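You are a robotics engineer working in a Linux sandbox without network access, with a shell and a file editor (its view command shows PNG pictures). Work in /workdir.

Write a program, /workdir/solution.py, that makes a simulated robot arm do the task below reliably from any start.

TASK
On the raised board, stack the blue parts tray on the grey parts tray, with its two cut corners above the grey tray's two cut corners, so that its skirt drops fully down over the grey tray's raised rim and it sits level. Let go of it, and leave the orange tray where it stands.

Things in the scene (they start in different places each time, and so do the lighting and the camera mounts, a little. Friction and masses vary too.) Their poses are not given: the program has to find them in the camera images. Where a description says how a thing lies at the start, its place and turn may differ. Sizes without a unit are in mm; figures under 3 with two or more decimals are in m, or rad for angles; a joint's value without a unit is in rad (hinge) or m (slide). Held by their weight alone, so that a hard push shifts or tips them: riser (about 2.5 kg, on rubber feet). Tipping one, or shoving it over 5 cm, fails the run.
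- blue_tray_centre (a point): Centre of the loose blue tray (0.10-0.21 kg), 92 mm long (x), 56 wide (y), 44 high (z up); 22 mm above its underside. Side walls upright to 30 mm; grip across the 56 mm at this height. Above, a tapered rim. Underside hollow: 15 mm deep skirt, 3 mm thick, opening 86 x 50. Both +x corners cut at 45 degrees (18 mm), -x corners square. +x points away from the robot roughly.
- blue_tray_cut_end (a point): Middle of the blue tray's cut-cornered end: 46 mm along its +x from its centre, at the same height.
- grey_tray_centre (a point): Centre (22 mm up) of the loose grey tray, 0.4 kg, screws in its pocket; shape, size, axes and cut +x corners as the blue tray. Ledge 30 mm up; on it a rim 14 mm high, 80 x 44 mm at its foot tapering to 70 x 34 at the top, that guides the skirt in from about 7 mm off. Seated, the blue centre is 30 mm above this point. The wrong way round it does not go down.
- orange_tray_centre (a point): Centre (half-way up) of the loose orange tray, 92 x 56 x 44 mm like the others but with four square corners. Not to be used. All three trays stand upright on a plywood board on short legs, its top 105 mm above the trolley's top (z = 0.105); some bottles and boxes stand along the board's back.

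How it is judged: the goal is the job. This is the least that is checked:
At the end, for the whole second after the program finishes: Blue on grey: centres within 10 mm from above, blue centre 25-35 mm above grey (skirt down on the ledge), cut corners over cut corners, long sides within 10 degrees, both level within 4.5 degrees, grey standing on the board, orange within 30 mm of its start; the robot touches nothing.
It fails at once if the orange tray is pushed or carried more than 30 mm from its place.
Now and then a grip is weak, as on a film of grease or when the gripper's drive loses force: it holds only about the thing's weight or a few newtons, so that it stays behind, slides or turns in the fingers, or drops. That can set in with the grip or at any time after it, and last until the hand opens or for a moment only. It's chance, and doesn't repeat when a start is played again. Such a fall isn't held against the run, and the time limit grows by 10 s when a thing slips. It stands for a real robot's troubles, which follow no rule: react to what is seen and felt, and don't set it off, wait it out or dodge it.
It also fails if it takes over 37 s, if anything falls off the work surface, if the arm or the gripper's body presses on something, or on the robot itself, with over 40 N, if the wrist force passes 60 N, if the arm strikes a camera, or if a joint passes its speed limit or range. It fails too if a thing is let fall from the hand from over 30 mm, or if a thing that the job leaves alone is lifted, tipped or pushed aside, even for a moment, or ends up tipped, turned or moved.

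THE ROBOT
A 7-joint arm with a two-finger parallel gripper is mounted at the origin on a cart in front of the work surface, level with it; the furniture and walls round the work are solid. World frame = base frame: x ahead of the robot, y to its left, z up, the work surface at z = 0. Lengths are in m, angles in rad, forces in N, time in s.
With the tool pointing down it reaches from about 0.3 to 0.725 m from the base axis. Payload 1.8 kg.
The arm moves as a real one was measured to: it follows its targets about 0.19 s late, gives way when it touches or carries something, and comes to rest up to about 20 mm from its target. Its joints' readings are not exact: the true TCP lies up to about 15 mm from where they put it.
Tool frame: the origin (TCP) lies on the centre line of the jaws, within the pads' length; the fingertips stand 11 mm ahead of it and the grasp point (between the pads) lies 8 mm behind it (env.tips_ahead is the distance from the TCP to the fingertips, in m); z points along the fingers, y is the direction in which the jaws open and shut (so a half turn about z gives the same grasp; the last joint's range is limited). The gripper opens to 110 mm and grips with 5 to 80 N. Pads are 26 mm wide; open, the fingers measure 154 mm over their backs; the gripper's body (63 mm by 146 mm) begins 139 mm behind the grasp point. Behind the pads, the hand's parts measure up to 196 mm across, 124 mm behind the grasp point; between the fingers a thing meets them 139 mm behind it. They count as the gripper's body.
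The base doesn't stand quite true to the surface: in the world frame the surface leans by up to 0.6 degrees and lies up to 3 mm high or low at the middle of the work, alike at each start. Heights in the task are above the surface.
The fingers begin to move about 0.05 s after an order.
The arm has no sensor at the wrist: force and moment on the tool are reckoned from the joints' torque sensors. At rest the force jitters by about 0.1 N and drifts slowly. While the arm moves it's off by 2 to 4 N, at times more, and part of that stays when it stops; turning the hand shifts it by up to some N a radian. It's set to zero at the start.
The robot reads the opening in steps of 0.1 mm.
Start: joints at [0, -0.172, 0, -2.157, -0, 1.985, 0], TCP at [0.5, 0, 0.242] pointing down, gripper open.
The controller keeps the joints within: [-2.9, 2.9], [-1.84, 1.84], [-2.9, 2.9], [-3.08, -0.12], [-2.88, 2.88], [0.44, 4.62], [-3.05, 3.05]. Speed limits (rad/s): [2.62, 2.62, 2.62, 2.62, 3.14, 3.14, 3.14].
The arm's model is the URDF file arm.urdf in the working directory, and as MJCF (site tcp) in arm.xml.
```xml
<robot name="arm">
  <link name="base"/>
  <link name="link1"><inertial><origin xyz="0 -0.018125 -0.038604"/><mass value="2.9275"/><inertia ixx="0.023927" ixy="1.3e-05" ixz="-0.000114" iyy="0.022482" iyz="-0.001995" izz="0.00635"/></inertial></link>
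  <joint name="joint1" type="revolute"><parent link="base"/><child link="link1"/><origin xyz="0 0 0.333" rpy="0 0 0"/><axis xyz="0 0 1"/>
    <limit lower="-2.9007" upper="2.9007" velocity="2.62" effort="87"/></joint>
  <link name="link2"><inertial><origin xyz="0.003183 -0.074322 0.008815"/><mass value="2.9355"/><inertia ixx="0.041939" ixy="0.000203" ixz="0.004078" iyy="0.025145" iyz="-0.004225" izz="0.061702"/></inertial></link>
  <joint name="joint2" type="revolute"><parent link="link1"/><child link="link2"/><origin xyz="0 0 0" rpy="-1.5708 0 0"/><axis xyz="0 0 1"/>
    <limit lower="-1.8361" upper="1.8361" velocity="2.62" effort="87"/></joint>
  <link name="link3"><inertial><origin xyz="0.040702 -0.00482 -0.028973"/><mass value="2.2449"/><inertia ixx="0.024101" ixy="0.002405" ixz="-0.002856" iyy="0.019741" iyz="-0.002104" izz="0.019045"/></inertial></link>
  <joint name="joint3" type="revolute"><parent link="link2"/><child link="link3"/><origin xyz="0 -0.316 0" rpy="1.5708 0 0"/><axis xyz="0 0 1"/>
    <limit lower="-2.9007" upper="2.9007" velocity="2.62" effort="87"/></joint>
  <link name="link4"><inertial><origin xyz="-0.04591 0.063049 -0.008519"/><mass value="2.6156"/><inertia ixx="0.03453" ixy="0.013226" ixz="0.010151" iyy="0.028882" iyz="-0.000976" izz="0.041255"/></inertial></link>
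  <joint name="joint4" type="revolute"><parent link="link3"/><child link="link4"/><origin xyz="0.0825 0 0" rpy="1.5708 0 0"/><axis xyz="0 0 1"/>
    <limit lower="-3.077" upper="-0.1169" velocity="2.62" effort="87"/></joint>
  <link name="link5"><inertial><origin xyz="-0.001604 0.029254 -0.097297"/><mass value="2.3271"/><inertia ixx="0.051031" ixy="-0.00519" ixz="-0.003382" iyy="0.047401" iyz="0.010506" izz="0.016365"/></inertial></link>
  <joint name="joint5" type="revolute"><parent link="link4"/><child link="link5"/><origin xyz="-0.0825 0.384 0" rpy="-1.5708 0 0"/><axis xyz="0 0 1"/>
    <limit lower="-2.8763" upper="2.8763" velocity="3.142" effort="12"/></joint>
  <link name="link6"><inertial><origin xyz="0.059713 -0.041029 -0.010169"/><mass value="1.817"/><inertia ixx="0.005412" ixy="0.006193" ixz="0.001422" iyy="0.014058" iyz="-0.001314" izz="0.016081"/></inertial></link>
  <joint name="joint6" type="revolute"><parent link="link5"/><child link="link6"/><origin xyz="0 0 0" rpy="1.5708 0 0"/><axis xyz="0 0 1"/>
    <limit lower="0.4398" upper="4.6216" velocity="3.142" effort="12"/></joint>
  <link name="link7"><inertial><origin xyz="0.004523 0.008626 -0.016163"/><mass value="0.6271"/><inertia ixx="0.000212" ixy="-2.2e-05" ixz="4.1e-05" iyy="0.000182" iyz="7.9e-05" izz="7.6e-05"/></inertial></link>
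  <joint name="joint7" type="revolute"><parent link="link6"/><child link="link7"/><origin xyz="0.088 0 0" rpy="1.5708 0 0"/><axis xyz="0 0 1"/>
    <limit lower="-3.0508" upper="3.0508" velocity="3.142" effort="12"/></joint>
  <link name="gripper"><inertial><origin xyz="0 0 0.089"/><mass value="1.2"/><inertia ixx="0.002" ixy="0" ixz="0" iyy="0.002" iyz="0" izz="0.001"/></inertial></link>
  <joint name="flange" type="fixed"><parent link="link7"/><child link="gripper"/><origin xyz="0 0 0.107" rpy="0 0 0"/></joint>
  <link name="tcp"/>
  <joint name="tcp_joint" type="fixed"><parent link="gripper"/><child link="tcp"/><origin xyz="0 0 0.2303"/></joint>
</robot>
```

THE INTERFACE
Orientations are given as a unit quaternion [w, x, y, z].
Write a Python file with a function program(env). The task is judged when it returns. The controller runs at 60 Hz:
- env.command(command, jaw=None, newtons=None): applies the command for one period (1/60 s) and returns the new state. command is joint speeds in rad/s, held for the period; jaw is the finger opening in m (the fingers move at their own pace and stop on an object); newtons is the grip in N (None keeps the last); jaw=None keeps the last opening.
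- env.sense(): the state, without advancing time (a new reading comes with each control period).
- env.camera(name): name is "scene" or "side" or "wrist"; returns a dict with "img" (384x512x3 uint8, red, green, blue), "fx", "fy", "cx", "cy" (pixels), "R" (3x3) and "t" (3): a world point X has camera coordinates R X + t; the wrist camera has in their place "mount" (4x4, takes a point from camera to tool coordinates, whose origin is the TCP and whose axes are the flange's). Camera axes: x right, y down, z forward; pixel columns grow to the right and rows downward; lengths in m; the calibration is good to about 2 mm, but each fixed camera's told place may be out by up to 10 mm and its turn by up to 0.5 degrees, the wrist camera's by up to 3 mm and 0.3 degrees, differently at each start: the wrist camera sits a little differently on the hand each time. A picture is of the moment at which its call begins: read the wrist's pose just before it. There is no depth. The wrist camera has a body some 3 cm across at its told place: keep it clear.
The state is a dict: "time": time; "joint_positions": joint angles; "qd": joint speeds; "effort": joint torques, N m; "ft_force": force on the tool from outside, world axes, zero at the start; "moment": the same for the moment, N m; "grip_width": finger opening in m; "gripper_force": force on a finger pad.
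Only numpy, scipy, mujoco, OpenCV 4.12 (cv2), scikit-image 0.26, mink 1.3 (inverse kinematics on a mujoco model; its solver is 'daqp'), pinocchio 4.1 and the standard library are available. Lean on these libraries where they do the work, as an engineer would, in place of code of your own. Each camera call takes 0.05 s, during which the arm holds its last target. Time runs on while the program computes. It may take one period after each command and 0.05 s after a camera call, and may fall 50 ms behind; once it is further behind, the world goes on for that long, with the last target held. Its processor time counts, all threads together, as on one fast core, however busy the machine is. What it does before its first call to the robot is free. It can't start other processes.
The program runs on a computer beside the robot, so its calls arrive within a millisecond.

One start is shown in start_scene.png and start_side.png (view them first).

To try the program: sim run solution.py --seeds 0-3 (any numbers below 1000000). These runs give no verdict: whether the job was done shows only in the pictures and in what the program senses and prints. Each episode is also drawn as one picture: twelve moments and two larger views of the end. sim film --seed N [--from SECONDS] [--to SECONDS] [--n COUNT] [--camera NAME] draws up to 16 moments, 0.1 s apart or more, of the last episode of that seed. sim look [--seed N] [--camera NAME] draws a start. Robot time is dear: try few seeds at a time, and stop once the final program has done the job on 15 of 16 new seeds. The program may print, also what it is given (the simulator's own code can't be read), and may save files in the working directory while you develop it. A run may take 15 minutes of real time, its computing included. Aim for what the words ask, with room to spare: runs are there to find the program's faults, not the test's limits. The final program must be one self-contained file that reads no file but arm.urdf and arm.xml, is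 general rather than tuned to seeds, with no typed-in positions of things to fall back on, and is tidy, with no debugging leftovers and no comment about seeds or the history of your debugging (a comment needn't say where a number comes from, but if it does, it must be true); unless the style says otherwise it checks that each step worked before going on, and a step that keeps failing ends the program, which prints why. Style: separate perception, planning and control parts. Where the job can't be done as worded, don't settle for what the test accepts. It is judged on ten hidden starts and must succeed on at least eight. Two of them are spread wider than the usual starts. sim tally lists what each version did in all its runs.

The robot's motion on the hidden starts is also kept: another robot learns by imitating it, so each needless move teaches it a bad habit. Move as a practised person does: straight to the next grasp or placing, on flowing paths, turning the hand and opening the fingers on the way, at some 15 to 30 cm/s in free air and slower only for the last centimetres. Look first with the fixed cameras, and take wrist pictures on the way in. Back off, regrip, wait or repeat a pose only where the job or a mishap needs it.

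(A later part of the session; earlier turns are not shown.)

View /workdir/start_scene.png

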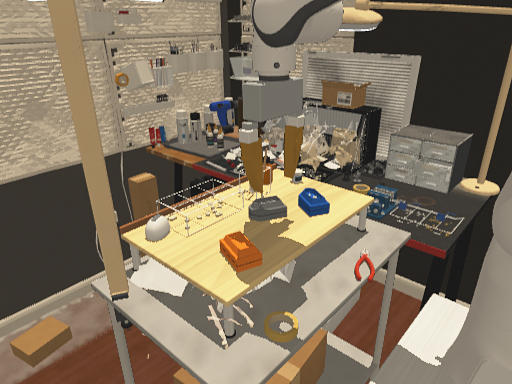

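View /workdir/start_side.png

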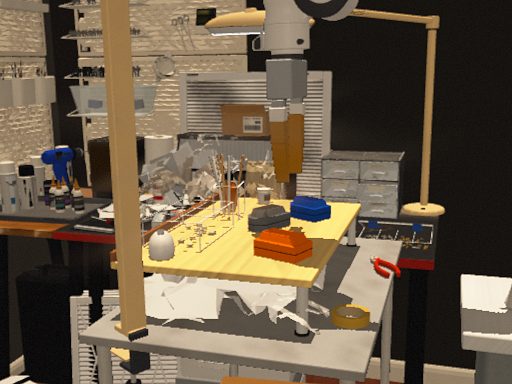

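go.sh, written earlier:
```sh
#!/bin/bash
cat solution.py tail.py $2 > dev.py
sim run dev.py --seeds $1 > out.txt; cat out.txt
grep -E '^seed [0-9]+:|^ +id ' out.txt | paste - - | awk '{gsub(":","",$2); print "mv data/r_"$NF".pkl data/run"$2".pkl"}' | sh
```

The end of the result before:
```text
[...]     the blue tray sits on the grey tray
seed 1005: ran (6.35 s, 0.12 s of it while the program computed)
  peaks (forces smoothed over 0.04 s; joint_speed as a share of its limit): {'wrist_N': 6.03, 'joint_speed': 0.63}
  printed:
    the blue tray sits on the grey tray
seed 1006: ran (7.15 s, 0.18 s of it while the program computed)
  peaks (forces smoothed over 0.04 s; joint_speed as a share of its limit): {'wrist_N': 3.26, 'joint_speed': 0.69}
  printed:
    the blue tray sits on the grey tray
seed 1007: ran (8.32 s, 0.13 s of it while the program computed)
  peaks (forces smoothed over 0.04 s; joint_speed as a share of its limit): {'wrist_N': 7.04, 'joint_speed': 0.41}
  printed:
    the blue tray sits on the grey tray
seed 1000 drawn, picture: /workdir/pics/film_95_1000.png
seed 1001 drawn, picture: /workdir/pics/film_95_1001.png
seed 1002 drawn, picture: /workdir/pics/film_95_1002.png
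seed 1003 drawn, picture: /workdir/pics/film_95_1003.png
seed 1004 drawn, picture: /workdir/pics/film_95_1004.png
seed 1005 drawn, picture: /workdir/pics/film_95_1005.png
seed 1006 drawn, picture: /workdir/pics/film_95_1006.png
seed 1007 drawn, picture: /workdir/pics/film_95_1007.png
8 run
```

```bash
cd /workdir; sed -i 's/\*.012/*.02/' miss.py; ./go.sh 33 miss.py | grep -v -E '__init__| id '; sim run solution.py --seeds 1008-1015 | tee f2.txt | grep -v drawn
python - <<'E'
import cv2,numpy as np,re
fs=re.findall(r'seed (\d+) drawn, picture: (\S+)',open('f1.txt').read()+open('f2.txt').read())
ims=[]
for s,f in fs:
    im=cv2.imread(f)[675:];a=im[60:330,170:480];b=cv2.resize(im[170:325,720:1040],None,fx=270/155,fy=270/155,interpolation=cv2.INTER_CUBIC)
    r=np.hstack([a,b]).copy();cv2.putText(r,s,(4,22),0,.8,(0,255,0),2);ims.append(r)
cv2.imwrite('m.png',np.vstack([np.hstack(ims[i:i+2]) for i in range(0,16,2)]))
E
```

View /workdir/m.png

```text
seed 33: ran (9.12 s, 0.15 s of it while the program computed)
  peaks (forces smoothed over 0.04 s; joint_speed as a share of its limit): {'wrist_N': 14.61, 'joint_speed': 0.27}
  printed:
      [pick 1.90] rel [-83.1 362.6 -31.4  -0.    0.1   7.1] F [-0.6 -1.   0.8] err [-0.3  1.1 -0.6] w 53.9
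    4.7 s: the skirt did not go down over the rim
      [place 6.80] rel [-0.3  0.3  1.1 -0.1  0.   0.4] F [-0.7  0.5  4.6] err [-0.3  0.4 -0.3] w 53.9
      [is_stacked 7.67] rel [ 0.2 -0.   0.5  0.1  0.   0.6] F [-0.6 -1.1 -0.8] err [-0.  -0.2  1.1] w 80.0
    the blue tray sits on the grey tray
seed 33 drawn, picture: /workdir/pics/film_96_33.png
1 run
seed 1008: ran (6.61 s, 0.07 s of it while the program computed)
  peaks (forces smoothed over 0.04 s; joint_speed as a share of its limit): {'wrist_N': 5.54, 'joint_speed': 0.6}
  printed:
    the blue tray sits on the grey tray
seed 1009: ran (5.79 s, 0.07 s of it while the program computed)
  peaks (forces smoothed over 0.04 s; joint_speed as a share of its limit): {'wrist_N': 6.1, 'joint_speed': 0.36}
  printed:
    the blue tray sits on the grey tray
seed 1010: ran (9.72 s, 0.22 s of it while the program computed)
  peaks (forces smoothed over 0.04 s; joint_speed as a share of its limit): {'wrist_N': 6.0, 'joint_speed': 0.62}
  printed:
    the blue tray sits on the grey tray
seed 1011: ran (7.92 s, 0.23 s of it while the program computed)
  peaks (forces smoothed over 0.04 s; joint_speed as a share of its limit): {'wrist_N': 6.83, 'joint_speed': 0.62}
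  printed:
    the blue tray sits on the grey tray
seed 1012: ran (7.37 s, 0.17 s of it while the program computed)
  peaks (forces smoothed over 0.04 s; joint_speed as a share of its limit): {'wrist_N': 5.36, 'joint_speed': 0.67}
  printed:
    the blue tray sits on the grey tray
seed 1013: ran (7.07 s, 0.09 s of it while the program computed)
  peaks (forces smoothed over 0.04 s; joint_speed as a share of its limit): {'wrist_N': 5.71, 'joint_speed': 0.31}
  printed:
    the blue tray sits on the grey tray
seed 1014: ran (5.75 s, 0.13 s of it while the program computed)
  peaks (forces smoothed over 0.04 s; joint_speed as a share of its limit): {'wrist_N': 6.93, 'joint_speed': 0.24}
  printed:
    the blue tray sits on the grey tray
seed 1015: ran (7.15 s, 0.08 s of it while the program computed)
  peaks (forces smoothed over 0.04 s; joint_speed as a share of its limit): {'wrist_N': 5.99, 'joint_speed': 0.65}
  printed:
    the blue tray sits on the grey tray
8 run
```

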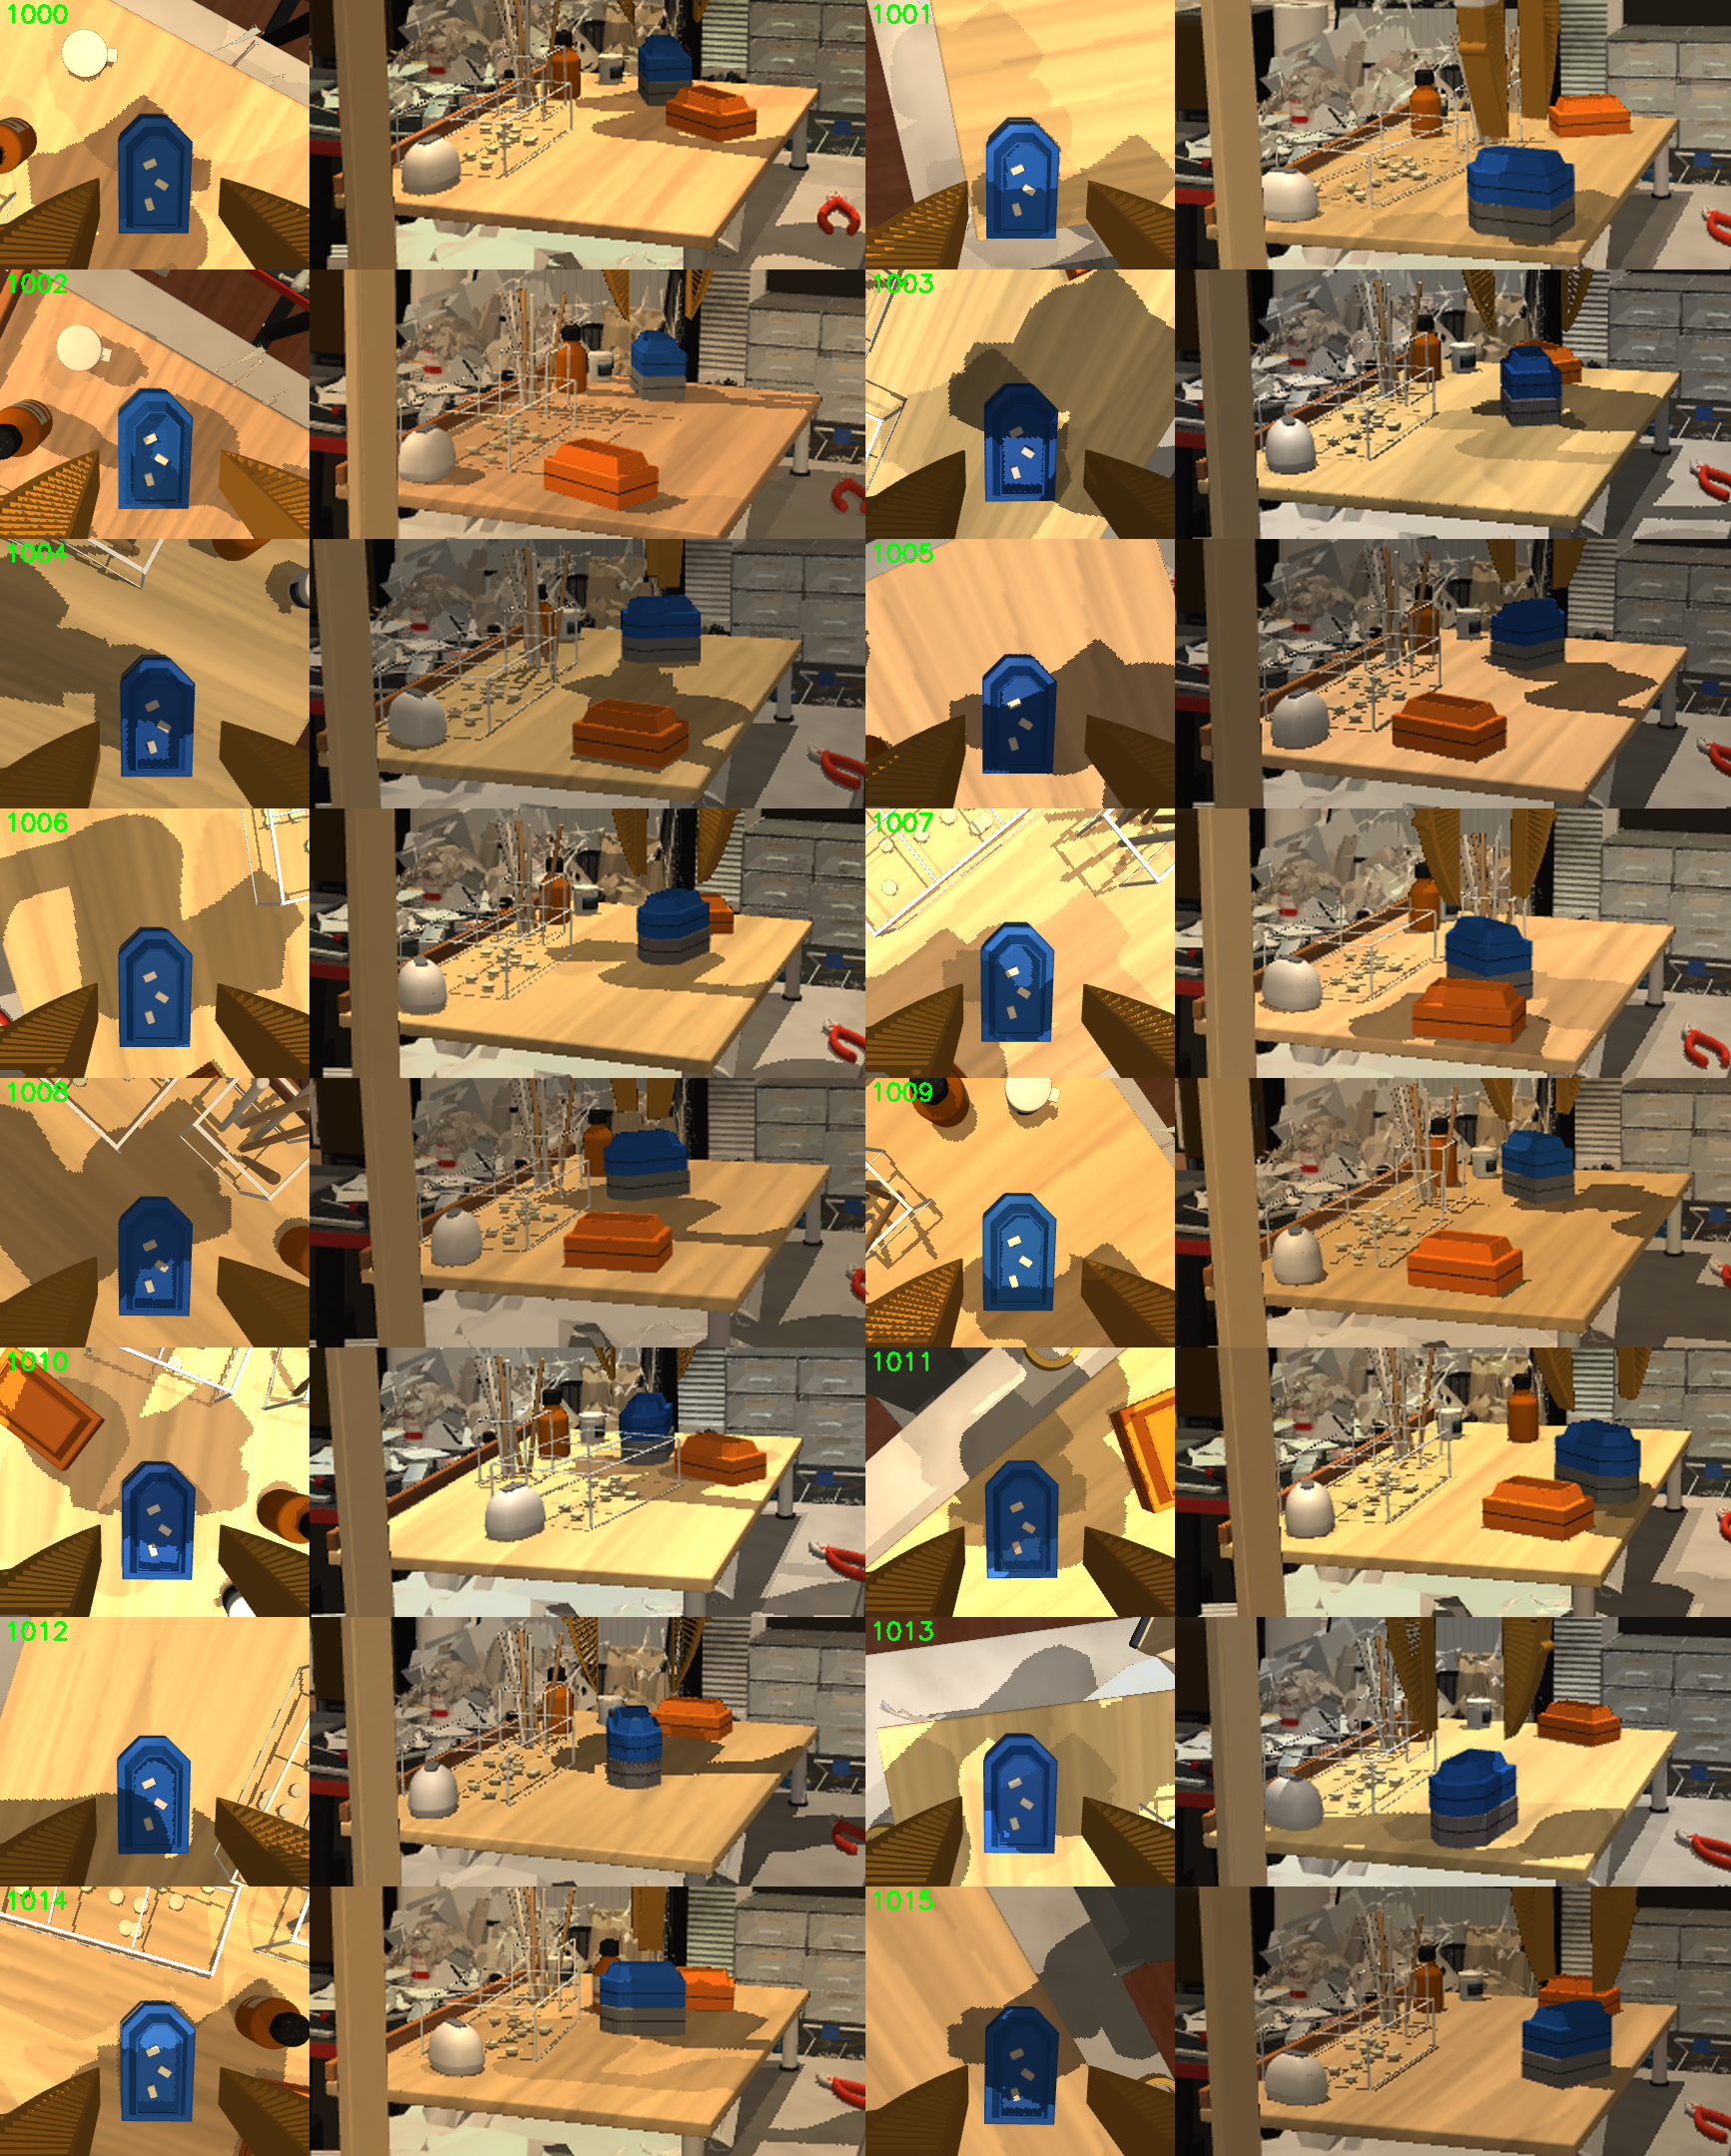

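```bash
cd /workdir; sim tally | tail -n 25; mkdir -p dev && mv an?.py t?.py p1.py probe?.py plant.py tune.py viz.py vw.py vr.py tr.py blur.py audit.py tail.py drop*.py slide.py miss.py dev.py go.sh *.txt prof x.npy m.png m2.png data dev/ 2>/dev/null; rm -rf __pycache__ MUJOCO_LOG.TXT; ls; cp $(grep -o '/workdir/pics/film_[0-9]*_1010.png' dev/f2.txt) dev/s1010.png
```

View /workdir/dev/s1010.png

```text
versions 1-1: 2 runs
version 2, probe1.py: 1 runs, on seeds 1; peak wrist force 2 N, highest fall 0 mm, largest shift of a thing to be left alone 0 mm
version 3, probe0.py: 48 runs, on seeds 2-19,30-59; peak wrist force 0 N, highest fall 0 mm, largest shift of a thing to be left alone 0 mm
version 4, dev.py: 2 runs, on seeds 1-2; peak wrist force 12 N, highest fall 0 mm, largest shift of a thing to be left alone 0 mm
version 5, dev.py: 4 runs, on seeds 3-6; peak wrist force 9 N, highest fall 0 mm, largest shift of a thing to be left alone 1 mm
version 6, dev.py: 8 runs, on seeds 7-14; peak wrist force 7 N, highest fall 0 mm, largest shift of a thing to be left alone 1 mm
version 7, dev.py: 6 runs, on seeds 15-20; peak wrist force 20 N, highest fall 130 mm, largest shift of a thing to be left alone 4 mm
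version 8, dev.py: 3 runs, on seeds 21-23; peak wrist force 10 N, highest fall 6 mm, largest shift of a thing to be left alone 1 mm
version 9, dev.py: 5 runs, on seeds 0,7,12-14; peak wrist force 13 N, highest fall 15 mm, largest shift of a thing to be left alone 96 mm
version 10, dev.py: 7 runs, on seeds 31-32,34,41,52,57-58; peak wrist force 10 N, highest fall 0 mm, largest shift of a thing to be left alone 1 mm
version 11, dev.py: 1 runs, on seeds 33; peak wrist force 12 N, highest fall 0 mm, largest shift of a thing to be left alone 0 mm
version 12, solution.py as it stands: 16 runs, on seeds 1000-1015; peak wrist force 8 N, highest fall 0 mm, largest shift of a thing to be left alone 1 mm
version 13, dev.py: 1 runs, on seeds 33; peak wrist force 15 N, highest fall 0 mm, largest shift of a thing to be left alone 0 mm
arm.urdf
arm.xml
dev
pics
solution.py
start_scene.png
start_side.png
```

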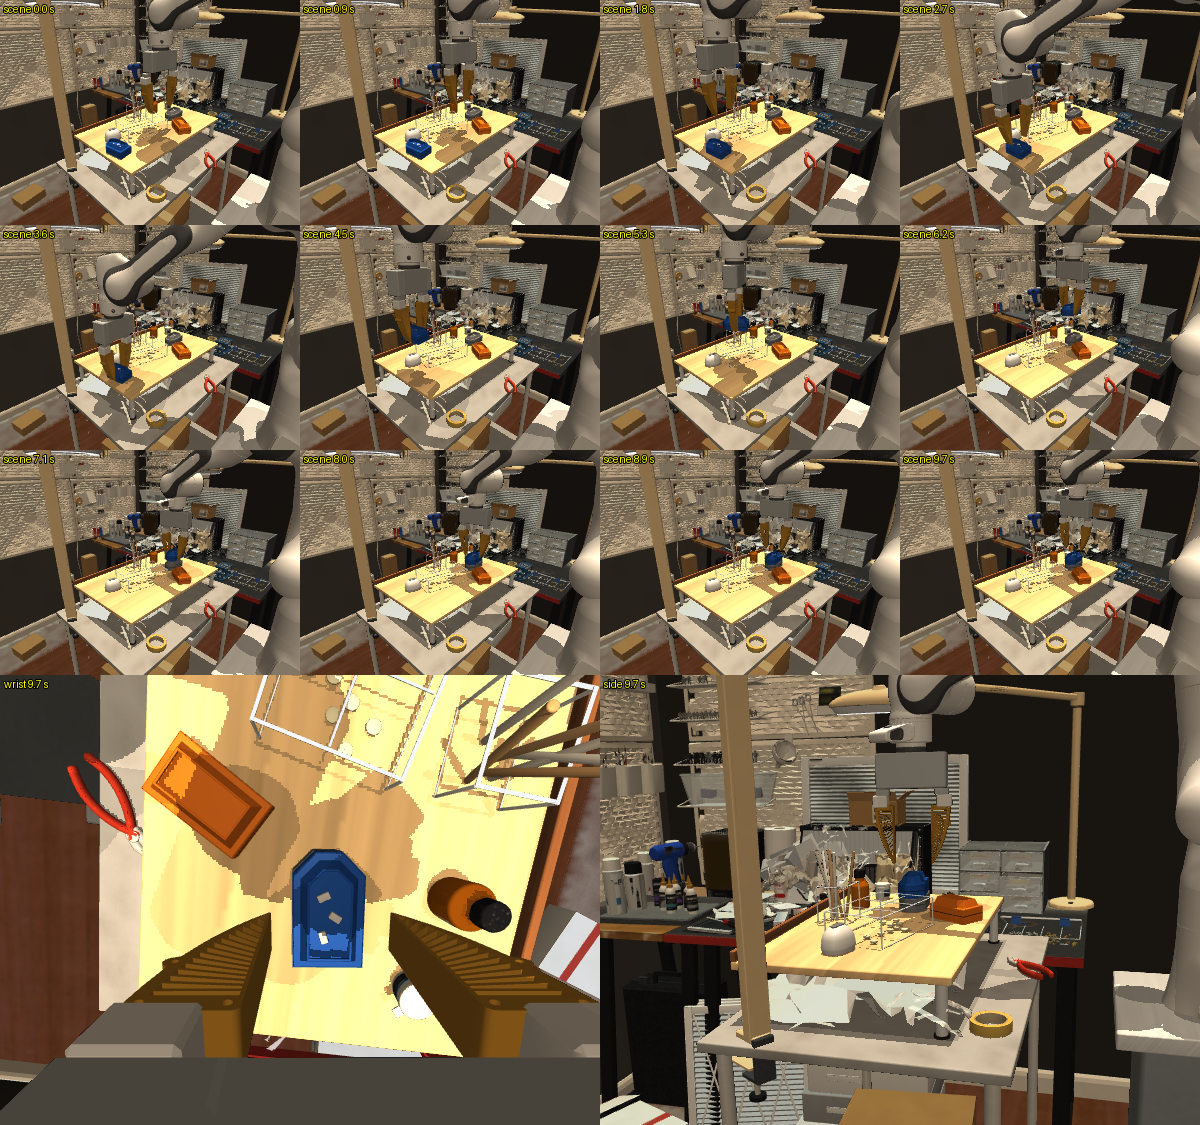

